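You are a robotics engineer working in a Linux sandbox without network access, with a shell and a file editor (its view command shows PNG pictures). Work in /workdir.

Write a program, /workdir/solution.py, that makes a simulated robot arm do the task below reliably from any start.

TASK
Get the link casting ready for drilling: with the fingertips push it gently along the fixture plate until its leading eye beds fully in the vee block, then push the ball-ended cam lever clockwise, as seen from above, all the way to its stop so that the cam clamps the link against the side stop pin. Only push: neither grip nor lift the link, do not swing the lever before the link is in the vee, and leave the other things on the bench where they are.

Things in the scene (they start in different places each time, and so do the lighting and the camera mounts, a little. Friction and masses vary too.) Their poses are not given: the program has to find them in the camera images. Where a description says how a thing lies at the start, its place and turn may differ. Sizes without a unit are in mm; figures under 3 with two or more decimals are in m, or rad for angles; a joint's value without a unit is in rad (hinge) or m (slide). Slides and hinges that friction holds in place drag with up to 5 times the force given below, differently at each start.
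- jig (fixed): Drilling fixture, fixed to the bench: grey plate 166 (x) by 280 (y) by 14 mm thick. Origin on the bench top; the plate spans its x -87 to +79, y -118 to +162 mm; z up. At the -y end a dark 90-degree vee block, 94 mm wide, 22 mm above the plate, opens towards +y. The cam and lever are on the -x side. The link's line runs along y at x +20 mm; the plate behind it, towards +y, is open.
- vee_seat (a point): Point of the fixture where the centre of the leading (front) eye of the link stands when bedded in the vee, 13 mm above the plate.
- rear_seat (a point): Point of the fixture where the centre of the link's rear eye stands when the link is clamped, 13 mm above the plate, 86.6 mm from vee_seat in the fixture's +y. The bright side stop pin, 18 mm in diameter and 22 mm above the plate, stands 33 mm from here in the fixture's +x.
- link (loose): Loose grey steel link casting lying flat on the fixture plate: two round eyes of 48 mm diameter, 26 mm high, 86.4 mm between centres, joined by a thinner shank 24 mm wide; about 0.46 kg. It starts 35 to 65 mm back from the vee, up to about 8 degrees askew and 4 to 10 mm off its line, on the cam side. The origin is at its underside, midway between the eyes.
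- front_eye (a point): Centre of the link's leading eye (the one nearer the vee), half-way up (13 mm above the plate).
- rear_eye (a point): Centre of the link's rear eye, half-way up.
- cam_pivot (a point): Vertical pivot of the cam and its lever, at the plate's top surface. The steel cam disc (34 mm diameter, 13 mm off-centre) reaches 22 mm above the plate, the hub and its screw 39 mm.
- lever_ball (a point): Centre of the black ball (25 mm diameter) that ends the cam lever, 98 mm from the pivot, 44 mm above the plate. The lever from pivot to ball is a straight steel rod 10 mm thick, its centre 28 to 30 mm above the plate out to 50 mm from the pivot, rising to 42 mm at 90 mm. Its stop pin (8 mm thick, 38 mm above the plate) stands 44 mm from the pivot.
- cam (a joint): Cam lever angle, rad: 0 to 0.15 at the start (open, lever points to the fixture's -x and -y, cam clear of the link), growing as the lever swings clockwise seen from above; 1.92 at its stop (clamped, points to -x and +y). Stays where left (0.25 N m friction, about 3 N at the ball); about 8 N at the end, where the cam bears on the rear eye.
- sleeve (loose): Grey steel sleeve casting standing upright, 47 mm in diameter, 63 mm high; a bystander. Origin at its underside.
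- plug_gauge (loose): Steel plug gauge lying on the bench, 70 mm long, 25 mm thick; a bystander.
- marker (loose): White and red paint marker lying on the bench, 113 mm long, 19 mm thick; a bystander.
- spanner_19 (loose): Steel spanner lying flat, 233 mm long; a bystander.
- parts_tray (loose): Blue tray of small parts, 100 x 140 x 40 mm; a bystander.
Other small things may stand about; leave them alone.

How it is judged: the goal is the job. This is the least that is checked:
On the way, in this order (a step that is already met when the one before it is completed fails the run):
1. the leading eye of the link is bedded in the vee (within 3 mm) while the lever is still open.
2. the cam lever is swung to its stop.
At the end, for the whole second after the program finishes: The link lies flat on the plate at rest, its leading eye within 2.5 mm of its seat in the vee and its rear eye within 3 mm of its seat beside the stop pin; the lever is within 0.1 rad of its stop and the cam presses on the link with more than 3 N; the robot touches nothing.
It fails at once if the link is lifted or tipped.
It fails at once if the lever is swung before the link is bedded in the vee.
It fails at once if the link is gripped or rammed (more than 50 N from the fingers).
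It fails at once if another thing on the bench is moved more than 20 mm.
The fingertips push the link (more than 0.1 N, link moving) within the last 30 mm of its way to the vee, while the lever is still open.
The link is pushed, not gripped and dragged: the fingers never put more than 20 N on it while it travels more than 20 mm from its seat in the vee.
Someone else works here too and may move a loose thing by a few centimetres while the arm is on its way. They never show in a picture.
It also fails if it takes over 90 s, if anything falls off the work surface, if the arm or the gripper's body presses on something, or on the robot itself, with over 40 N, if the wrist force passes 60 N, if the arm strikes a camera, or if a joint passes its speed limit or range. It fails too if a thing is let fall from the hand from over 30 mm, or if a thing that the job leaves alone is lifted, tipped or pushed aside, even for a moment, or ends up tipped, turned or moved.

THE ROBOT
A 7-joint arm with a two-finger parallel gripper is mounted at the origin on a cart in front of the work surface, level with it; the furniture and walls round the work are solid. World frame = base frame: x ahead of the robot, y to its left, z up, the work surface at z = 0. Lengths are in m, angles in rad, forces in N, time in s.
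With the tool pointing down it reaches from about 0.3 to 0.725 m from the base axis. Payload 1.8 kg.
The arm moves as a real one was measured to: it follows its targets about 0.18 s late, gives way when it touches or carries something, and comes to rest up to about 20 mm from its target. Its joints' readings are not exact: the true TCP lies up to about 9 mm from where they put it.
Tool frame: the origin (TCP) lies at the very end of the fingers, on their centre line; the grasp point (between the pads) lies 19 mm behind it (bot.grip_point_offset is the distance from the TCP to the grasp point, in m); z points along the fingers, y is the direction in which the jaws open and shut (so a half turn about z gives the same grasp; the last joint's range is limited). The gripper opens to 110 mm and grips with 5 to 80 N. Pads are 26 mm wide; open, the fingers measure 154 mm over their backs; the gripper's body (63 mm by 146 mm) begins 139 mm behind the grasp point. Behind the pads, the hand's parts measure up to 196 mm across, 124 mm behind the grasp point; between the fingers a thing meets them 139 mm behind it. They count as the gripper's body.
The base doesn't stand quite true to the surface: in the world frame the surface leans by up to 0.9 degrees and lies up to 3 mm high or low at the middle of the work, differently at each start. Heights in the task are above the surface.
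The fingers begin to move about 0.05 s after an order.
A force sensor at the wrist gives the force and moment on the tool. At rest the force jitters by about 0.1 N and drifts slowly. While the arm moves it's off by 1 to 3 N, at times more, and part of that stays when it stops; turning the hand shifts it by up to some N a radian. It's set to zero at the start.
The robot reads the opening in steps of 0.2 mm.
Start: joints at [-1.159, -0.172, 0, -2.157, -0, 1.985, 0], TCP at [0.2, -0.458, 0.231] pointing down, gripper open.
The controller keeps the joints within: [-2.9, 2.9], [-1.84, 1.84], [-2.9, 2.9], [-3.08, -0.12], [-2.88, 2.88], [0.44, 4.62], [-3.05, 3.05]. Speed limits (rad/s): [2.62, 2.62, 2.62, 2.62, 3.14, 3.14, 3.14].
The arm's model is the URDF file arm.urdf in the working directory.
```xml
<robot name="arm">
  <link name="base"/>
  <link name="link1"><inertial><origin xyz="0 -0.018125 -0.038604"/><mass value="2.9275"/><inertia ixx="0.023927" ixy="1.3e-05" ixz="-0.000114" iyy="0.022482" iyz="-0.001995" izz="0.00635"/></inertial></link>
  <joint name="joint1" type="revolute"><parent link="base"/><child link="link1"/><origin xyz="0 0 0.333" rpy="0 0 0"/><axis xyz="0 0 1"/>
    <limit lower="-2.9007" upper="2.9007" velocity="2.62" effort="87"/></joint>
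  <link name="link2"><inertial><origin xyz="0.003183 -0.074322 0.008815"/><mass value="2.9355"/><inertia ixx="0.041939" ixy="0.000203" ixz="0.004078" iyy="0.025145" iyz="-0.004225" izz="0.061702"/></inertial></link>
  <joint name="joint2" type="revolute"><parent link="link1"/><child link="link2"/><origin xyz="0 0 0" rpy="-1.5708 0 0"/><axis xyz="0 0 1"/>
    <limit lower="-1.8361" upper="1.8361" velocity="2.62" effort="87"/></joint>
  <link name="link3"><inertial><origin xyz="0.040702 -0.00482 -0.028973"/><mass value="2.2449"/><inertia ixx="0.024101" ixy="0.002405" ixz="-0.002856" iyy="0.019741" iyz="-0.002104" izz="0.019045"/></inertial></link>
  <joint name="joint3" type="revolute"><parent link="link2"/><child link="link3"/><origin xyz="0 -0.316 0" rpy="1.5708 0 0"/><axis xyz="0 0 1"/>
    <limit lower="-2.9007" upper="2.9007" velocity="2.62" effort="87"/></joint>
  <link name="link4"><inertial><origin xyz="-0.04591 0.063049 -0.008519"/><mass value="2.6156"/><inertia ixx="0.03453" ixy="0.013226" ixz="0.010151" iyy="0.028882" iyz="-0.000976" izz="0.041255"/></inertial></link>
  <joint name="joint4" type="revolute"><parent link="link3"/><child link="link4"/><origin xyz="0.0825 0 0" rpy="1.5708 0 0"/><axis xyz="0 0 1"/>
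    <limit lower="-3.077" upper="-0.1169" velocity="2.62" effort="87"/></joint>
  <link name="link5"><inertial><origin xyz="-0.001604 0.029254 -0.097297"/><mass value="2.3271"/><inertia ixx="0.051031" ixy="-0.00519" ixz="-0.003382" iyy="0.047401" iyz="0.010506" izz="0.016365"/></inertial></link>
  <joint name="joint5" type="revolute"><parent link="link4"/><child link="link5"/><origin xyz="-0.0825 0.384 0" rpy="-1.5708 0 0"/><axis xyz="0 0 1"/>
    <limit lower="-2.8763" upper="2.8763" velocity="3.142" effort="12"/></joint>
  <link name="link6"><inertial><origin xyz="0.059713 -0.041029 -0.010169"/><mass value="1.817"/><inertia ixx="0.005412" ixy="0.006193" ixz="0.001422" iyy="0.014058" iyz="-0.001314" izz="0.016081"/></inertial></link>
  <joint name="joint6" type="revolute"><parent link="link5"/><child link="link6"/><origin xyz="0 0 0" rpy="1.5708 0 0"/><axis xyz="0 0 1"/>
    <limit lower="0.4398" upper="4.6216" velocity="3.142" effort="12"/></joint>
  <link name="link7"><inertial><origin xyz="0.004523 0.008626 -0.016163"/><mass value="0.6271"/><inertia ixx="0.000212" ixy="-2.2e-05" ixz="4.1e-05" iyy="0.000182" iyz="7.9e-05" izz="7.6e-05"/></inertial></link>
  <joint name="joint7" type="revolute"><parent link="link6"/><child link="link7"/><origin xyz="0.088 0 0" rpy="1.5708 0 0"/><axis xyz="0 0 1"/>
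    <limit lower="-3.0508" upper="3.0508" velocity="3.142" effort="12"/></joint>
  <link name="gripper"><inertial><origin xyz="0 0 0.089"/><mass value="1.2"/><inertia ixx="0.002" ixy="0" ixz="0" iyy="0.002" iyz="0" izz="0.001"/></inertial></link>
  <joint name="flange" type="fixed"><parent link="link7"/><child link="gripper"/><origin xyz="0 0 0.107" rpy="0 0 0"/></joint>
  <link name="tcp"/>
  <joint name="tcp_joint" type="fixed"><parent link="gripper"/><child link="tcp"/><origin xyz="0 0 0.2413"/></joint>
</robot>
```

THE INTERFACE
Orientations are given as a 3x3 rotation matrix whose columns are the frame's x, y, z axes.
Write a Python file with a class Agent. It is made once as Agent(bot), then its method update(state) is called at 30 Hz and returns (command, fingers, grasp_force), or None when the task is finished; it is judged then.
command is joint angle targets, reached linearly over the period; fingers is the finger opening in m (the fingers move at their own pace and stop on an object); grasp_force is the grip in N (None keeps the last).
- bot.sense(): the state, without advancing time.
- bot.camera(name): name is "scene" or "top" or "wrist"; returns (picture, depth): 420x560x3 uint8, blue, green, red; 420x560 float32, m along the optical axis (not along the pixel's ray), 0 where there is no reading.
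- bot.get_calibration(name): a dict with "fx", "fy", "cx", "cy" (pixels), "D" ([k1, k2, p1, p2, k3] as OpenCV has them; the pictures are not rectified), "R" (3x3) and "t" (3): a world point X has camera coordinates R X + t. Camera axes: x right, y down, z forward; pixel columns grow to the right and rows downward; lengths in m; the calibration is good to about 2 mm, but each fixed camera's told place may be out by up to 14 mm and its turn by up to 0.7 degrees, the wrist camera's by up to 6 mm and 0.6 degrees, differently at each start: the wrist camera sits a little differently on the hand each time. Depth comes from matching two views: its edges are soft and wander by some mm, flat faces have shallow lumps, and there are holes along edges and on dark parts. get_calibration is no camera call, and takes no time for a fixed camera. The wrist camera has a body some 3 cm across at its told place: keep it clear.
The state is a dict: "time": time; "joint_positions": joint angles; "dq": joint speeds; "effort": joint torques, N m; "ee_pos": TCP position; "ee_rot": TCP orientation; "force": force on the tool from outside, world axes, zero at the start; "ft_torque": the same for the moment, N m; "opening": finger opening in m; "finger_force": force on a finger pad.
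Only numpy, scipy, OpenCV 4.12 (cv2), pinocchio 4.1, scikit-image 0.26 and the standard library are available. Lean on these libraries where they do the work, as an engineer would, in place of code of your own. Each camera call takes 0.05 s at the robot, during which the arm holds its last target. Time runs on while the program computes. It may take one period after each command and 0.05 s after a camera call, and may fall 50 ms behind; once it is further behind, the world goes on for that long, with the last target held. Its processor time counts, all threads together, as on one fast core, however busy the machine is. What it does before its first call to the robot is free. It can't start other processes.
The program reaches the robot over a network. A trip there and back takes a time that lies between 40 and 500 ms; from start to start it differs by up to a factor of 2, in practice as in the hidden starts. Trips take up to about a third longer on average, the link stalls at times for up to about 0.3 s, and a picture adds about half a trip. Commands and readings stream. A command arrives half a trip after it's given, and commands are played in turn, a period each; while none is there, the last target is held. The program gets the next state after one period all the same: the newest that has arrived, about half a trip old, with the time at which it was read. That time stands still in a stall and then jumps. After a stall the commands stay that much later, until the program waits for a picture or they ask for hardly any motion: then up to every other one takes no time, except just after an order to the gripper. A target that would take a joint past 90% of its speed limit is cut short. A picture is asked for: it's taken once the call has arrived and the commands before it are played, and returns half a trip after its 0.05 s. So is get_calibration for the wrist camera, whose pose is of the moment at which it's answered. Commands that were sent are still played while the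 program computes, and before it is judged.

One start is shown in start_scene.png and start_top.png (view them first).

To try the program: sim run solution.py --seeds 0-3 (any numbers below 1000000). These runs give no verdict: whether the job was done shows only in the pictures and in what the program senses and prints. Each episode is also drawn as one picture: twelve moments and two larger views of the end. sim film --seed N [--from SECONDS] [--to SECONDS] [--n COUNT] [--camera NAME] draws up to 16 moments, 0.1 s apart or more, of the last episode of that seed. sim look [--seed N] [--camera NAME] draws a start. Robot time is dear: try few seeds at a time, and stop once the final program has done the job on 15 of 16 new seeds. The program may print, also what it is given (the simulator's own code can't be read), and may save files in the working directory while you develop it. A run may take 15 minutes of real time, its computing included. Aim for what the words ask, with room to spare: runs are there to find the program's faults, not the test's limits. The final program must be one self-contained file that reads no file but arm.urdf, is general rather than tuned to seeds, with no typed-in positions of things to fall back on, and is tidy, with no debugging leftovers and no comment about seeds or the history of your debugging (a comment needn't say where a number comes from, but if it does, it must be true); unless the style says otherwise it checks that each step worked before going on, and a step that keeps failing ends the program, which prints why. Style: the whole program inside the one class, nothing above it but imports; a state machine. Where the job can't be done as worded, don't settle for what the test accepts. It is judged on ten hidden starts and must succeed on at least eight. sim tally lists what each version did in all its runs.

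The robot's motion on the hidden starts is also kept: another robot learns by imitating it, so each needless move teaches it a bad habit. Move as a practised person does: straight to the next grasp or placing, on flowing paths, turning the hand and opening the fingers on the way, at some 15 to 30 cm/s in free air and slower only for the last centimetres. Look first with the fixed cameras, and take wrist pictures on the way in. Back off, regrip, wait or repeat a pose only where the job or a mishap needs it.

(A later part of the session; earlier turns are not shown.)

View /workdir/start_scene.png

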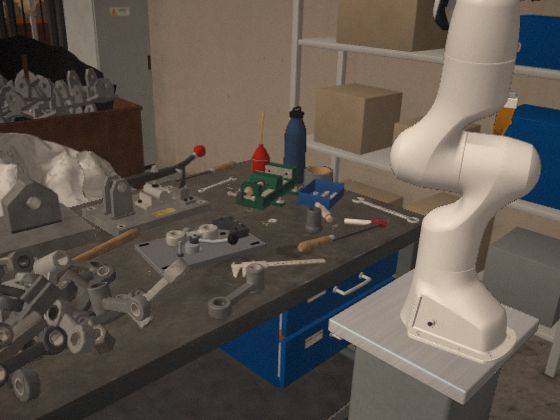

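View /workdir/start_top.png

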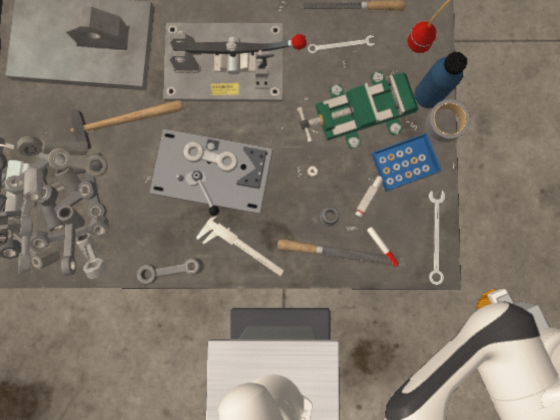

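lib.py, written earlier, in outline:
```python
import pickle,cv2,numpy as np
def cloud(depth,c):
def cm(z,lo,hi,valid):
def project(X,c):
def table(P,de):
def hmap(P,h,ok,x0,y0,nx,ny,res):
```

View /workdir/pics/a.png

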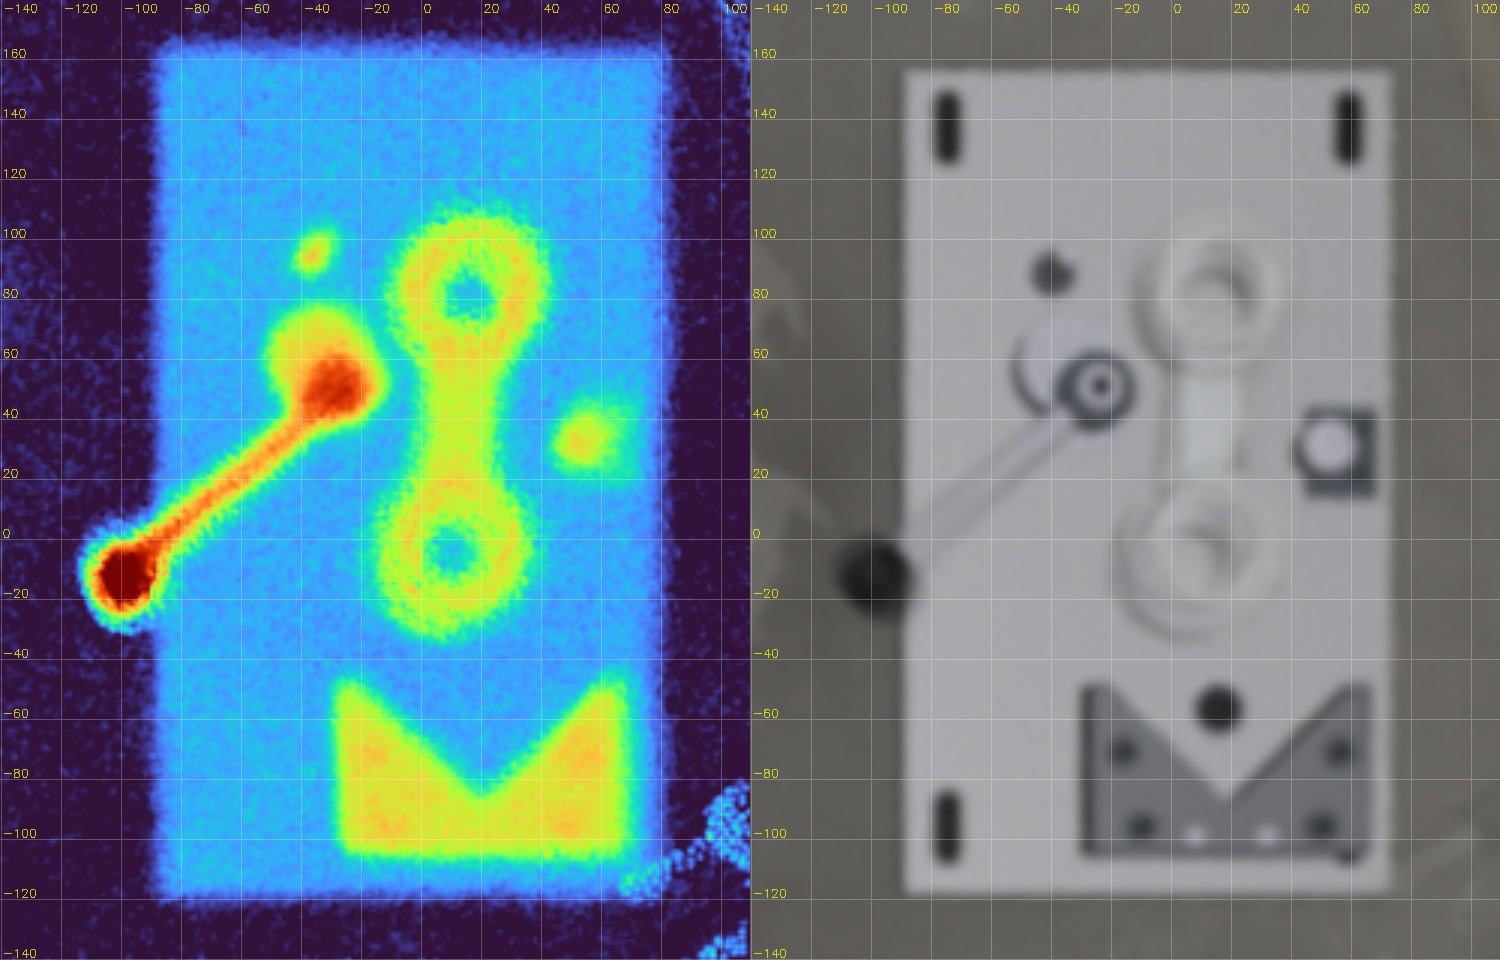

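```bash
cd /workdir; cat > probe2.py <<'E'
import numpy as np, pickle, glob, pinocchio as pin
class Agent:
    def __init__(s, bot):
        s.bot=bot; s.m=pin.buildModelFromUrdf('arm.urdf'); s.d=s.m.createData(); s.f=s.m.getFrameId('tcp')
        s.g=None; s.log=[]; s.pics=[]; s.op=.11
    def ik(s,p,h):
        R=np.array([[np.cos(h),np.sin(h),0],[np.sin(h),-np.cos(h),0],[0,0,-1]]); q=s.q.copy()
        for _ in range(4):
            J=pin.computeFrameJacobian(s.m,s.d,q,s.f,pin.LOCAL_WORLD_ALIGNED); pin.framesForwardKinematics(s.m,s.d,q); M=s.d.oMf[s.f]
            e=np.r_[p-M.translation,pin.log3(R@M.rotation.T)]; k=[0,1,3,4,5,6]
            q[k]+=np.linalg.solve(J[:,k],e)
        s.q=q
    def move(s,p,h,T):
        p0,h0=s.p,s.h; n=int(T*30)
        for i in range(1,n+1):
            u=i/n; u=u**3*(10-15*u+6*u*u); s.p=p0+(np.array(p)-p0)*u; s.h=h0+(h-h0)*u; s.ik(s.p,s.h); yield
    def wait(s,T):
        for i in range(int(T*30)): yield
    def pic(s,names=('wrist',)):
        for n in names: s.pics.append((n,s.st,*s.bot.camera(n),s.bot.get_calibration(n)))
    def run(s):
        s.q=s.st['joint_positions'].copy(); s.p=s.st['ee_pos']; R=s.st['ee_rot']; s.h=np.arctan2(R[1,0],R[0,0])
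        s.pic(('top','wrist')); s.op=.016
        yield from s.move([.59,.24,.16],-1.4,3.5); yield from s.wait(1); s.pic(('wrist','scene'))
        yield from s.move([.59,.29,.09],-1.4,1); yield from s.wait(1); s.pic(('wrist','scene'))
        yield from s.move([.60,.23,.09],-1.4,2); s.op=0; yield from s.wait(1); s.pic(('wrist','scene'))
        yield from s.move([.55,.20,.12],0,1.5); s.op=.11; yield from s.wait(1.5); s.pic(('wrist','scene'))
    def update(s, st):
        s.st=st
        if s.g is None: s.g=s.run()
        try: next(s.g)
        except StopIteration:
            pickle.dump((s.log,s.pics),open(f"data/f{len(glob.glob('data/f*.pkl'))}.pkl",'wb')); return None
        s.log.append((st,s.q.copy(),s.p.copy()))
        return s.q,s.op,20
E
sim run probe2.py --seeds 0-1; cat > v.py <<'E'
from lib import *
np.set_printoptions(suppress=True,linewidth=200,precision=1)
for k in (0,1):
    log,pics=pickle.load(open(f'data/f{k}.pkl','rb'))
    for st,q,p in log[::8]: print(f"{st['time']:.2f}",p*1e3,(st['ee_pos']-p)*1e3,(st['joint_positions']-q)*1e3,st['force'],round(st['opening'],4))
log,pics=pickle.load(open(f'data/f0.pkl','rb'))
W=[p for p in pics if p[0]=='wrist'][1:]; S=[p for p in pics if p[0]=='scene']
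cv2.imwrite('pics/a.png',np.vstack([np.hstack([p[2] for p in W]),np.hstack([cm(cloud(p[3],p[4])[...,2],0,.08,p[3]>0) for p in W]),np.hstack([cv2.resize(p[2][100:310,30:310],None,fx=2,fy=2) for p in S])]))
E
python v.py
```

View /workdir/pics/a.png

```text
seed 0: ran (15.57 s)
  peaks (forces smoothed over 0.04 s; joint_speed as a share of its limit): {'wrist_N': 1.04, 'joint_speed': 0.54}
seed 1: ran (16.22 s, 0.12 s of it while the program computed)
  peaks (forces smoothed over 0.04 s; joint_speed as a share of its limit): {'wrist_N': 1.04, 'joint_speed': 0.54}
seed 0 drawn, picture: /workdir/pics/film_10_0.png
seed 1 drawn, picture: /workdir/pics/film_10_1.png
2 run
0.00 [ 200.1 -458.2  229.4] [-0. -0.  0.] [-0.   3.   0.   3.9  0.  -3.9 -0. ] [0. 0. 0.] 0.1105
0.67 [ 202.3 -454.4  229. ] [-2.2 -3.8  0.3] [-7.1 11.  -0.  13.3 -0.  -5.5 -8.4] [-0.   0.1 -0. ] 0.0749
0.93 [ 212.9 -435.3  227.1] [-12.8 -22.3   1.4] [-42.7  49.    0.   56.5   0.  -12.3 -51. ] [-0.5  0.2  0.1] 0.0165
1.20 [ 235.8 -394.4  223.1] [-27.4 -52.9   0.3] [-102.9  119.3   -0.   126.3   -0.   -23.  -132.3] [-0.4 -0.6 -0.2] 0.0161
1.47 [ 271.3 -330.8  216.7] [-39.8 -81.3   2.1] [-175.1  166.2    0.   171.2   -0.   -33.  -215.7] [ 0.1 -0.1 -0.7] 0.0161
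1.73 [ 317.5 -248.   208.5] [ -53.1 -105.3    7.3] [-267.1  152.4    2.2  162.3   -0.   -43.9 -316.3] [-0.3  0.1 -0.2] 0.0161
2.00 [ 370.8 -152.6  199. ] [ -64.7 -124.5   10.6] [-348.4   65.6    3.7   91.5    0.   -59.5 -401.3] [-0.1 -0.3 -0.5] 0.0161
2.27 [426.2 -53.3 189.2] [ -69.  -127.9   12. ] [-351.5  -78.3    8.5  -31.3    0.   -72.7 -403.6] [ 1.  -0.1  0.6] 0.0161
2.53 [478.9  41.  179.8] [ -74.3 -120.7   13.5] [-286.9 -221.2    9.  -175.7   -0.   -50.7 -338. ] [-0.4  1.2  0.1] 0.0161
2.80 [523.9 121.7 171.8] [ -75.  -106.6   12.6] [-202.4 -280.2    9.  -272.6   -0.    -4.5 -249.1] [-0.3  0.   1. ] 0.0161
3.07 [557.9 182.6 165.7] [-62.7 -85.2  10.2] [-130.8 -249.2    9.  -279.7    0.    29.8 -169.7] [-0.4  0.3 -0.2] 0.0161
3.33 [579.2 220.6 161.9] [-42.  -56.1   3.8] [ -75.9 -178.1    9.  -230.3    0.    57.1 -105.8] [-0.3  0.6 -0.9] 0.0161
3.60 [588.5 237.3 160.3] [-20.3 -26.4  -2.7] [ -37.2  -97.3    9.  -148.1   -0.    66.3  -58.4] [ 0.5  0.4 -1.1] 0.0161
3.87 [590. 240. 160.] [-6.8 -6.5 -5.8] [-15.  -34.1   9.1 -67.5   0.1  46.4 -29.4] [ 0.   0.5 -0.5] 0.0161
4.13 [590. 240. 160.] [-1.2 -1.  -6.1] [-10.1 -10.9   9.  -34.9  -0.   35.9 -22. ] [ 0.3  0.2 -0.3] 0.0161
4.40 [590. 240. 160.] [-0.7 -0.8 -5.6] [-10.1  -9.5   9.  -31.4   0.   33.5 -21.7] [-0.2  0.2 -0.1] 0.0161
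4.66 [590. 240. 160.] [-0.7 -0.7 -5.5] [-10.   -9.5   9.  -31.2   0.   33.3 -21.7] [-0.2  0.1 -0.4] 0.0161
5.42 [590.  240.1 159.8] [-0.7 -0.9 -5.4] [-10.3  -9.8   9.  -31.2   0.   32.9 -22. ] [-0.1  0.2 -0.2] 0.0161
5.67 [590.  250.5 145.3] [ -0.7 -11.3   9.1] [-25.2 -34.7   9.  -29.2  -0.    6.  -36.8] [-0.1  0.2  0. ] 0.0161
5.95 [590.  274.1 112.2] [ -4.5 -30.9  35.2] [-50.6 -86.2   9.  -34.    0.1 -51.7 -60.8] [-0.3 -0.3  0.3] 0.0161
6.22 [590.  289.   91.3] [-11.2 -25.8  27.2] [-38.1 -78.2   9.  -41.6  -0.  -53.3 -48.5] [-0.1  0.7  0.9] 0.0161
6.48 [590. 290.  90.] [-12.3  -6.9  -2.1] [-10.9 -18.    9.1 -28.8  -0.  -11.9 -23. ] [ 0.2  0.4 -1.3] 0.0161
6.74 [590. 290.  90.] [-9.9 -3.9 -6.4] [ -7.6  -2.9   8.4 -17.2  -0.   -7.8 -19.9] [ 0.2 -0.1  0.2] 0.0161
7.02 [590. 290.  90.] [-8.  -3.2 -4.6] [ -7.7  -2.9   8.1 -13.1  -0.   -7.8 -20. ] [0.4 0.2 0.2] 0.0161
7.28 [590. 290.  90.] [-7.9 -3.2 -4.6] [ -7.6  -2.9   8.1 -13.1   0.   -7.8 -20. ] [0.3 0.2 0. ] 0.0161
8.01 [590.1 289.5  90. ] [-8.  -2.7 -4.6] [ -6.9  -2.5   8.1 -12.4   0.   -8.  -19.2] [0.2 0.2 0.1] 0.0161
8.28 [590.9 284.8  90. ] [-8.7  1.9 -4.6] [  0.    1.5   7.8  -6.2   0.  -10.3 -12.3] [0.  0.3 0.1] 0.0161
8.55 [592.6 274.3  90. ] [-9.3  9.9 -4.6] [ 15.6  10.1   3.9   7.2  -0.  -15.1   3.4] [-0.2  0.4  0.1] 0.0161
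8.82 [595. 260.  90.] [-8.3 17.2 -4.6] [ 30.1  20.9  -0.6  24.    0.  -21.1  24.9] [-0.1 -0.   0.1] 0.0161
9.08 [597.4 245.7  90. ] [-5.1 19.3 -4.6] [ 31.4  30.7  -0.8  39.2   0.  -26.5  42.1] [ 0.3 -0.2 -0.1] 0.0161
9.35 [599.1 235.2  90. ] [-2.1 15.6 -5.8] [ 24.6  37.3  -0.9  46.9   0.  -30.1  37.8] [-0.1 -0.2  0.2] 0.0161
9.61 [599.9 230.5  90. ] [-0.3  9.2 -7.5] [ 14.5  39.9  -0.9  46.9   0.  -30.9  28.1] [-0.1  0.2  0.1] 0.0161
9.88 [600. 230.  90.] [ 0.7  4.  -7.6] [  6.4  37.5  -0.9  42.8   0.  -29.4  20.1] [-0.1 -0.1  0. ] 0.0161
10.15 [600. 230.  90.] [ 0.5  3.1 -7.3] [  5.3  35.6  -0.9  40.6   0.  -29.1  18.9] [-0.   0.  -0.1] 0.0009
10.42 [600. 230.  90.] [ 0.4  3.1 -7.3] [  5.3  35.4  -0.9  40.2  -0.  -28.9  18.9] [ 0.1  0.  -0.1] 0.0004
10.68 [600. 230.  90.] [ 0.4  3.1 -7.4] [  5.2  35.4  -0.9  40.2   0.  -28.9  18.8] [-0.  -0.  -0.1] 0.0004
11.40 [599.7 229.8  90.2] [ 0.7  3.3 -7.6] [  5.4  36.7  -0.9  41.6   0.  -29.   27.5] [ 0.2  0.  -0. ] 0.0004
11.67 [593.9 226.3  93.7] [  6.4   6.8 -11. ] [  7.2  59.7  -0.9  67.4  -0.  -31.7 183.6] [-0.  -0.3 -0.3] 0.0004
11.92 [580.2 218.1 101.9] [ 17.6  13.7 -17.9] [ 11.3 105.1  -0.9 115.7  -0.  -34.9 460. ] [0.4 0.5 0. ] 0.0004
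12.18 [564.  208.4 111.6] [ 24.5  16.7 -20.8] [ 12.3 129.2  -1.  139.2   0.  -34.4 586.2] [0.2 0.5 0.4] 0.0004
12.47 [552.9 201.7 118.3] [ 19.6  12.6 -15.5] [  9.3 104.3  -1.  112.3   0.1 -31.9 427.3] [0.  0.6 0.6] 0.0004
12.73 [550. 200. 120.] [ 8.4  6.3 -8. ] [  6.2  58.4  -1.   65.4  -0.  -30.  163.5] [-0.  -0.1  0.9] 0.0004
12.99 [550. 200. 120.] [ 1.8  3.5 -4.8] [  5.5  33.1  -1.   38.3   0.  -27.2  35.8] [ 0.5 -0.   0.2] 0.0074
13.27 [550. 200. 120.] [ 0.8  3.1 -5.4] [  5.5  31.   -0.9  33.5  -0.  -24.4  19.8] [0.4 0.7 0. ] 0.1044
13.53 [550. 200. 120.] [ 0.8  3.1 -5.5] [  5.5  31.   -1.   33.2   0.  -24.1  18.7] [0.3 0.6 0.2] 0.11
13.80 [550. 200. 120.] [ 0.8  3.1 -5.5] [  5.5  31.   -1.   33.2  -0.  -24.2  18.6] [0.4 0.6 0.1] 0.11
14.07 [550. 200. 120.] [ 0.7  3.1 -5.5] [  5.5  31.   -1.   33.2   0.  -24.2  18.6] [0.3 0.5 0.2] 0.11
0.00 [ 200.1 -458.2  229.4] [-0. -0.  0.] [-0.   3.1  0.   4.   0.  -4.  -0. ] [0. 0. 0.] 0.1105
0.63 [ 202.3 -454.4  229. ] [-2.2 -3.8  0.2] [-7.  11.1 -0.1 13.2 -0.  -5.4 -8.4] [-0.   0.  -0.2] 0.0649
0.91 [ 212.9 -435.3  227.2] [-12.7 -22.1   1.2] [-42.1  49.   -0.1  56.   -0.  -12.2 -51.1] [-0.2 -0.2 -0.1] 0.0163
1.18 [ 235.8 -394.4  223.1] [-27.4 -52.9   0.3] [-102.8  119.3   -0.   126.2    0.   -23.  -132.4] [-0.5 -1.  -0.1] 0.0161
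1.44 [ 271.3 -330.8  216.8] [-39.8 -81.3   2.1] [-175.1  166.2   -0.   171.2   -0.   -32.9 -215.7] [-0.2 -1.4 -0.2] 0.0161
1.70 [ 317.5 -248.   208.5] [ -52.4 -104.8    7.1] [-264.3  153.4    1.1  162.7   -0.   -43.9 -312.7] [-0.5 -0.6 -0.1] 0.0161
1.98 [ 370.8 -152.6  199. ] [ -59.3 -115.3   10. ] [-324.6   59.6    5.8   84.3   -0.   -58.3 -373.7] [-0.2 -1.  -0. ] 0.0161
2.24 [426.2 -53.3 189.2] [ -64.4 -118.5   11.4] [-325.2  -79.1    8.4  -34.     0.   -69.3 -374.4] [ 1.  -0.9 -0.2] 0.0161
2.51 [478.9  41.  179.8] [ -70.4 -111.3   12.4] [-262.8 -214.9    8.8 -173.4    0.   -45.1 -311. ] [-1.  -0.4 -1. ] 0.0161
2.77 [523.9 121.7 171.8] [ -72.  -101.1   12.2] [-190.3 -269.9    8.8 -263.8    0.    -3.  -235.2] [ 0.7  1.6 -1.1] 0.0161
3.03 [557.9 182.6 165.7] [-59.9 -80.6   9.6] [-122.7 -237.7    8.8 -268.3    0.    29.7 -160.2] [ 0.6 -0.1  1.2] 0.0161
3.31 [579.2 220.6 161.9] [-38.5 -50.8   2.9] [ -68.5 -164.     8.8 -215.1    0.    57.1  -97.1] [ 1.  -0.2 -0.5] 0.0161
3.58 [588.5 237.3 160.3] [-18.3 -23.4  -3.2] [ -33.4  -88.2    8.7 -136.9    0.    64.1  -53.9] [ 0.4  0.4 -0.4] 0.0161
3.83 [590. 240. 160.] [-6.2 -5.9 -5.9] [-14.  -31.4   8.8 -63.9   0.   45.3 -28.5] [ 0.5  0.3 -0. ] 0.0161
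4.11 [590. 240. 160.] [-1.  -0.9 -6.1] [ -9.9 -10.4   8.8 -34.   -0.   35.5 -22. ] [ 0.2  0.2 -0.1] 0.0161
4.38 [590. 240. 160.] [-0.7 -0.7 -5.6] [ -9.8  -9.5   8.8 -31.3   0.1  33.4 -21.8] [ 0.1  0.2 -0.2] 0.0161
4.64 [590. 240. 160.] [-0.7 -0.8 -5.5] [ -9.9  -9.5   8.8 -31.2   0.   33.3 -21.8] [ 0.1  0.1 -0.2] 0.0161
5.25 [590.  240.1 159.8] [-0.7 -1.  -5.4] [-10.1  -9.8   8.8 -31.2  -0.   32.9 -22. ] [-0.1 -0.1 -0.2] 0.0161
5.52 [590.  250.5 145.3] [ -0.8 -11.2   9.1] [-24.9 -34.6   8.8 -29.2   0.    6.  -36.6] [-0.  -0.2  0.1] 0.0161
5.78 [590.  274.1 112.2] [ -5.9 -29.5  32.7] [-47.5 -82.2   8.8 -33.8   0.  -51.7 -57.8] [ 0.4 -1.   1. ] 0.0161
6.05 [590.  289.   91.3] [-11.5 -22.6  22.7] [-33.3 -69.4   8.8 -40.7   0.1 -46.  -44.1] [-0.   0.3  0.1] 0.0161
6.32 [590. 290.  90.] [-12.2  -5.9  -4.2] [ -9.3 -13.2   8.8 -26.7   0.   -9.8 -21.7] [-0.5  0.4 -0.5] 0.0161
6.58 [590. 290.  90.] [-9.3 -3.7 -5.9] [ -7.5  -3.    8.1 -16.    0.   -7.8 -20. ] [-0.1  0.  -0. ] 0.0161
6.85 [590. 290.  90.] [-7.9 -3.2 -4.6] [ -7.5  -3.    7.9 -13.1   0.   -7.8 -20. ] [ 0.   0.3 -0.2] 0.0161
7.11 [590. 290.  90.] [-8.  -3.2 -4.6] [ -7.5  -2.9   7.9 -13.1   0.1  -7.9 -20. ] [-0.2  0.4 -0.3] 0.0161
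7.72 [590.1 289.5  90. ] [-8.  -2.7 -4.6] [ -6.8  -2.5   7.9 -12.4   0.   -8.1 -19.3] [ 0.1  0.3 -0.2] 0.0161
7.98 [590.9 284.8  90. ] [-8.7  1.8 -4.6] [  0.2   1.5   7.5  -6.1   0.  -10.3 -12.2] [-0.1  0.2 -0.3] 0.0161
8.24 [592.6 274.3  90. ] [-9.   9.3 -4.6] [ 15.9  10.1   2.8   7.1   0.  -15.    3.4] [-0.1  0.1  0.1] 0.0161
8.51 [595. 260.  90.] [-7.9 16.2 -4.6] [ 28.5  20.9  -0.6  24.    0.  -21.1  24.9] [-0.   0.9 -0.2] 0.0161
8.78 [597.4 245.7  90. ] [-4.4 17.6 -4.6] [ 28.6  30.7  -0.8  39.2   0.1 -26.5  39.9] [ 0.7  0.2 -0. ] 0.0161
9.05 [599.1 235.2  90. ] [-1.7 13.9 -6. ] [ 22.   37.3  -0.9  46.3   0.  -30.1  35.2] [-0.4 -0.4 -0.1] 0.0161
9.32 [599.9 230.5  90. ] [-0.   7.9 -7.6] [ 12.4  39.7  -0.9  46.2   0.1 -30.5  26.1] [ 0.2  0.  -0.2] 0.0161
9.57 [600. 230.  90.] [ 0.6  3.8 -7.6] [  6.1  37.3  -0.9  42.4   0.  -29.4  19.7] [ 0.2 -0.2 -0.1] 0.0161
9.83 [600. 230.  90.] [ 0.5  3.2 -7.3] [  5.3  35.5  -0.9  40.5   0.  -29.1  18.9] [-0.  -0.2 -0. ] 0.0009
10.12 [600. 230.  90.] [ 0.3  3.1 -7.4] [  5.3  35.5  -0.9  40.1   0.1 -28.9  18.9] [ 0.1 -0.2  0. ] 0.0004
10.38 [600. 230.  90.] [ 0.4  3.1 -7.4] [  5.3  35.4  -0.9  40.2   0.  -28.9  18.9] [-0.  -0.2 -0. ] 0.0004
11.00 [599.7 229.8  90.2] [ 0.7  3.3 -7.6] [  5.4  36.7  -0.9  41.6   0.  -29.   27.5] [ 0.1 -0.1 -0.1] 0.0004
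11.27 [593.9 226.3  93.7] [  6.3   6.7 -11. ] [  7.2  59.4  -0.9  66.9   0.  -31.6 177.1] [-0.2  0.   0. ] 0.0004
11.53 [580.2 218.1 101.9] [ 16.4  12.9 -17.2] [ 10.9 100.4  -0.9 110.4   0.  -34.4 417.4] [-0.   0.2 -0.6] 0.0004
11.80 [564.  208.4 111.6] [ 22.   14.9 -18.9] [ 11.1 118.1  -1.  127.6   0.  -33.8 505.1] [-0.2  0.2  0. ] 0.0004
12.06 [552.9 201.7 118.3] [ 18.2  11.7 -14.5] [  8.8  98.2  -1.  106.    0.  -31.7 387.6] [-0.4  0.6 -0.6] 0.0004
12.33 [550. 200. 120.] [ 7.1  5.7 -7.3] [  5.9  53.3  -1.   60.1   0.  -29.7 135.3] [-0.6  0.1  0.6] 0.0004
12.60 [550. 200. 120.] [ 1.4  3.3 -4.7] [  5.5  31.9  -1.   36.6   0.1 -26.6  30.1] [-0.4  0.2  0.2] 0.0204
12.87 [550. 200. 120.] [ 0.7  3.  -5.5] [  5.5  31.   -1.   33.3   0.  -24.4  19.5] [-0.5 -0.  -0. ] 0.1072
13.13 [550. 200. 120.] [ 0.8  3.1 -5.5] [  5.5  31.   -1.   33.2   0.  -24.2  18.7] [-0.4  0.   0.1] 0.11
13.40 [550. 200. 120.] [ 0.8  3.1 -5.5] [  5.5  31.   -1.   33.2   0.  -24.1  18.6] [-0.5 -0.1  0. ] 0.11
13.67 [550. 200. 120.] [ 0.8  3.  -5.5] [  5.5  31.   -1.   33.2   0.  -24.2  18.6] [-0.4 -0.  -0. ] 0.11
```

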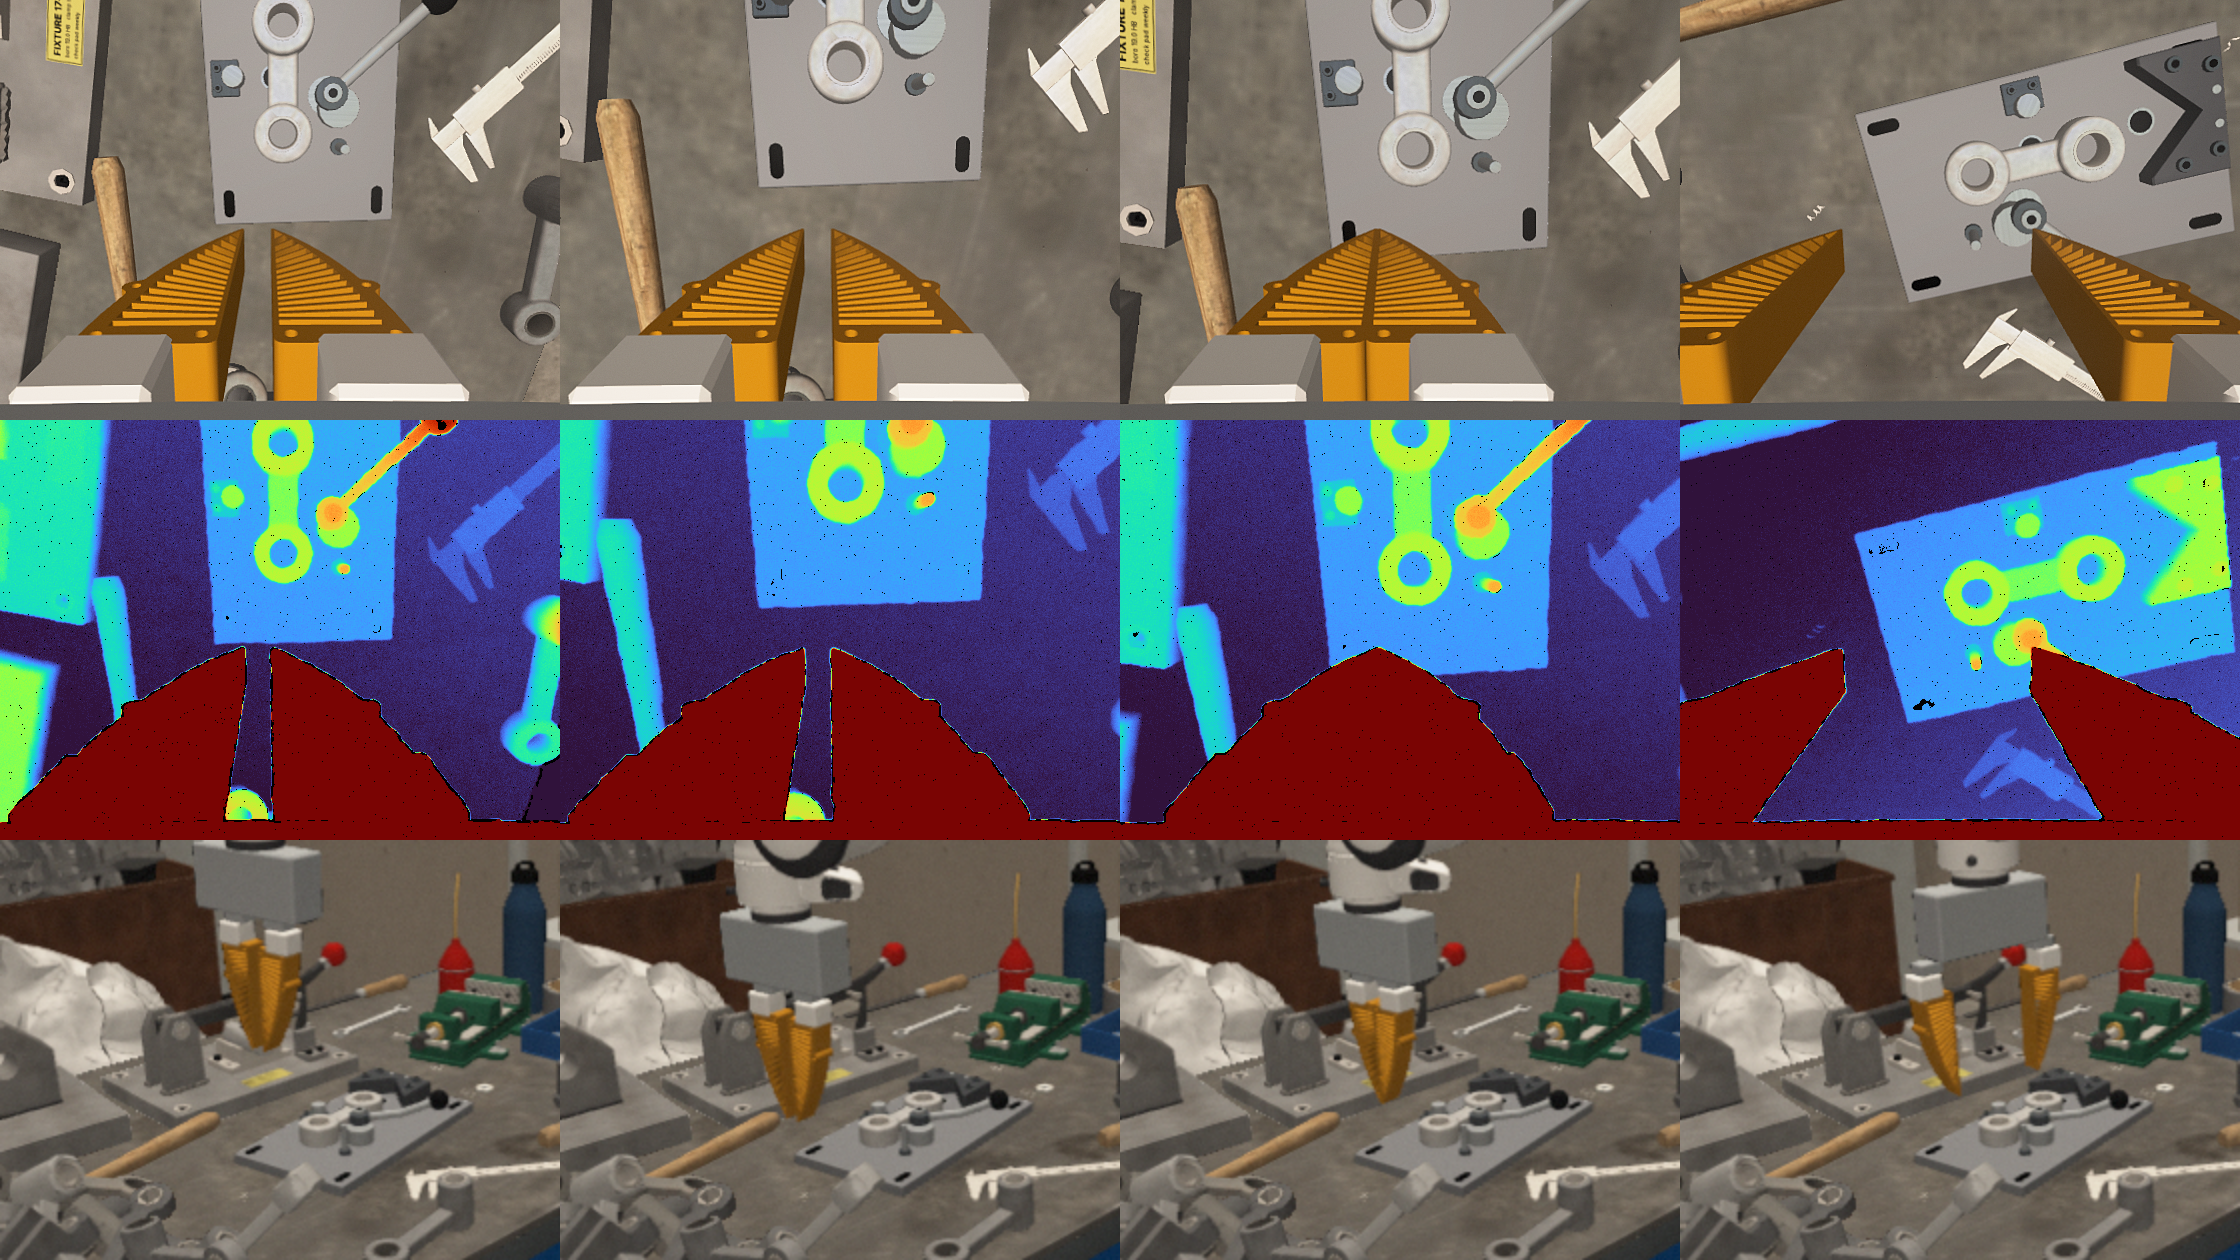

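```bash
cd /workdir; cat > v.py <<'E'
from lib import *
import pinocchio as pin
np.set_printoptions(suppress=True,linewidth=200,precision=2)
out=[]
for k in (0,1):
    log,pics=pickle.load(open(f'data/f{k}.pkl','rb'))
    W=[p for p in pics if p[0]=='wrist']
    for _,st,im,de,c in (W[0],W[1],W[4]):
        P=(cloud(de,c)-st['ee_pos'])@st['ee_rot']*1000; m=(de>0)&(P[...,2]<8)&(P[...,2]>-90); Q=P[m]
        r=[]
        for a,b,cc in ((0,2,1),(1,2,0),(0,1,2)):
            I=np.zeros((520,520,3),np.uint8); QQ=Q if a!=0 or b!=1 else Q[Q[:,2]>-25]
            u=((QQ[:,a]+65)*4).astype(int); v=((QQ[:,b]+(100 if b==2 else 65))*4).astype(int); ok=(u>=0)&(u<520)&(v>=0)&(v<520)
            I[v[ok],u[ok]]=np.where((QQ[ok,1]>0)[:,None],[80,255,80],[255,150,255]); r.append(grid(I,-65,-100 if b==2 else -65,.25,1,10))
        out.append(np.hstack(r))
cv2.imwrite('pics/a.png',np.vstack([out[1],out[2],out[4]]))
cv2.imwrite('pics/b.png',np.hstack([cv2.resize(pickle.load(open(f'data/f{k}.pkl','rb'))[1][2][2][200:300,190:330],None,fx=6,fy=6,interpolation=0) for k in (0,1)]))
m=pin.buildModelFromUrdf('arm.urdf'); d=m.createData(); f=m.getFrameId('tcp'); fl=m.getFrameId('gripper')
for k in (0,1):
  log,pics=pickle.load(open(f'data/f{k}.pkl','rb'))
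  for i in (118,126,185,272,278,365):
    st,q,p=log[i]; qm=st['joint_positions']; print(i,st['effort']-pin.computeGeneralizedGravity(m,d,qm),(q-qm)*1e3,abs(st['dq']).max())
    for ff in (f,fl):
        J=pin.computeFrameJacobian(m,d,qm,ff,pin.LOCAL_WORLD_ALIGNED)
        for kx in (400,750):
            K=J.T@np.diag([kx]*3+[15]*3)@J+np.diag([40,30,50,25,35,25,10]); print('      ',ff,kx,K@(q-qm))
E
python v.py
```

View /workdir/pics/a.png

View /workdir/pics/b.png

```text
118 [ 0.19 -0.61 -0.62  2.02  0.17 -0.62  0.45] [ 10.     9.49  -8.99  31.64  -0.01 -33.81  21.79] 0.007769720189415623
       19 400 [ 0.2  -1.06 -0.64  1.87  0.16 -0.66  0.52]
       19 750 [ 0.29 -2.38 -0.55  2.98  0.2  -0.35  0.52]
       17 400 [ 0.34 -0.88 -0.52  2.02  0.14 -0.65  0.52]
       17 750 [ 0.56 -2.06 -0.31  3.24  0.16 -0.33  0.52]
126 [ 0.19 -0.62 -0.6   2.05  0.18 -0.62  0.44] [  9.99   9.54  -9.04  31.17  -0.03 -33.34  21.72] 0.001897393204329639
       19 400 [ 0.19 -1.   -0.66  1.81  0.16 -0.67  0.52]
       19 750 [ 0.27 -2.28 -0.57  2.87  0.19 -0.37  0.52]
       17 400 [ 0.34 -0.83 -0.53  1.96  0.14 -0.65  0.52]
       17 750 [ 0.55 -1.96 -0.33  3.15  0.15 -0.34  0.52]
185 [-0.19 -1.2  -0.78  1.92  0.15  0.84  0.45] [ 7.66  2.89 -8.06 13.09 -0.04  7.8  19.96] 0.0020949115546843437
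       19 400 [-0.16 -2.21 -0.87  3.13  0.06  1.81  0.5 ]
       19 750 [-0.31 -3.99 -1.02  5.34  0.01  2.99  0.5 ]
       17 400 [ 0.05 -1.4  -0.65  1.87  0.12  0.81  0.5 ]
       17 750 [ 0.09 -2.47 -0.62  2.98  0.13  1.11  0.5 ]
272 [-0.94 -3.16 -0.56  0.02 -0.15  1.09 -0.46] [ -5.29 -35.41   0.94 -40.21   0.01  28.92 -18.85] 0.0024532730140240182
       19 400 [-0.71 -3.2  -0.51  0.39 -0.38  1.13 -0.4 ]
       19 750 [-1.33 -4.75 -1.18  1.29 -0.61  1.17 -0.4 ]
       17 400 [-0.74 -3.36 -0.44 -0.06 -0.16  1.03 -0.4 ]
       17 750 [-1.4  -5.05 -1.04  0.46 -0.2   0.98 -0.4 ]
278 [-0.95 -3.17 -0.53  0.02 -0.15  1.08 -0.43] [ -5.24 -35.4    0.95 -40.17  -0.01  28.88 -18.9 ] 0.002299406581678224
       19 400 [-0.69 -3.2  -0.5   0.39 -0.38  1.13 -0.41]
       19 750 [-1.3  -4.75 -1.16  1.3  -0.6   1.18 -0.41]
       17 400 [-0.73 -3.36 -0.43 -0.05 -0.16  1.03 -0.41]
       17 750 [-1.38 -5.06 -1.02  0.47 -0.2   0.98 -0.41]
365 [-0.82 -2.44 -0.47 -0.16 -0.15  0.86 -0.46] [ -5.5  -31.03   1.01 -33.21   0.    24.14 -18.6 ] 0.001950925662103154
       19 400 [-0.62 -2.42 -0.39  0.13 -0.36  0.87 -0.4 ]
       19 750 [-1.15 -3.43 -0.95  0.68 -0.58  0.82 -0.4 ]
       17 400 [-0.64 -2.67 -0.36 -0.24 -0.16  0.82 -0.4 ]
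       17 750 [-1.2  -3.9  -0.9  -0.01 -0.19  0.73 -0.4 ]
118 [ 0.03 -0.94 -0.69  1.86  0.17 -0.65  0.47] [  9.86   9.53  -8.76  31.51  -0.05 -33.64  21.81] 0.006307584591126996
       19 400 [ 0.2  -1.04 -0.62  1.86  0.16 -0.66  0.52]
       19 750 [ 0.3  -2.35 -0.51  2.95  0.21 -0.35  0.52]
       17 400 [ 0.35 -0.86 -0.49  2.    0.14 -0.65  0.52]
       17 750 [ 0.58 -2.03 -0.28  3.21  0.16 -0.33  0.52]
126 [ 0.03 -0.97 -0.71  1.93  0.17 -0.64  0.45] [  9.88   9.53  -8.74  31.21  -0.04 -33.36  21.77] 0.002274861101402981
       19 400 [ 0.21 -1.01 -0.61  1.82  0.17 -0.66  0.52]
       19 750 [ 0.32 -2.29 -0.49  2.89  0.21 -0.36  0.52]
       17 400 [ 0.36 -0.84 -0.49  1.97  0.14 -0.65  0.52]
       17 750 [ 0.59 -1.98 -0.26  3.16  0.16 -0.33  0.52]
185 [-0.31 -1.47 -0.87  1.78  0.13  0.79  0.45] [ 7.52  2.95 -7.96 13.09 -0.03  7.83 20.02] 0.0018581137480107193
       19 400 [-0.17 -2.2  -0.87  3.12  0.06  1.81  0.5 ]
       19 750 [-0.32 -3.97 -1.03  5.33  0.01  2.99  0.5 ]
       17 400 [ 0.04 -1.39 -0.66  1.86  0.13  0.81  0.5 ]
       17 750 [ 0.07 -2.45 -0.63  2.97  0.13  1.11  0.5 ]
272 [-1.12 -3.43 -0.67 -0.14 -0.17  1.04 -0.45] [ -5.29 -35.45   0.91 -40.14  -0.06  28.91 -18.85] 0.001592714814214682
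       19 400 [-0.72 -3.22 -0.52  0.41 -0.39  1.14 -0.4 ]
       19 750 [-1.34 -4.79 -1.2   1.33 -0.62  1.19 -0.4 ]
       17 400 [-0.75 -3.38 -0.45 -0.04 -0.16  1.03 -0.4 ]
       17 750 [-1.41 -5.08 -1.05  0.49 -0.2   0.99 -0.4 ]
278 [-1.13 -3.45 -0.68 -0.16 -0.18  1.02 -0.45] [ -5.27 -35.48   0.86 -40.15   0.    28.86 -18.88] 0.0012915117515433614
       19 400 [-0.71 -3.22 -0.53  0.41 -0.38  1.14 -0.4 ]
       19 750 [-1.34 -4.79 -1.2   1.33 -0.62  1.19 -0.4 ]
       17 400 [-0.75 -3.38 -0.45 -0.04 -0.16  1.03 -0.4 ]
       17 750 [-1.41 -5.09 -1.06  0.49 -0.2   0.99 -0.4 ]
365 [-0.98 -2.77 -0.61 -0.34 -0.17  0.84 -0.46] [ -5.51 -31.01   0.97 -33.22  -0.01  24.18 -18.56] 0.0012175539342970665
       19 400 [-0.63 -2.42 -0.4   0.13 -0.36  0.88 -0.4 ]
       19 750 [-1.17 -3.43 -0.97  0.68 -0.58  0.82 -0.4 ]
       17 400 [-0.65 -2.67 -0.37 -0.24 -0.16  0.82 -0.4 ]
       17 750 [-1.22 -3.9  -0.91 -0.02 -0.19  0.73 -0.4 ]
```

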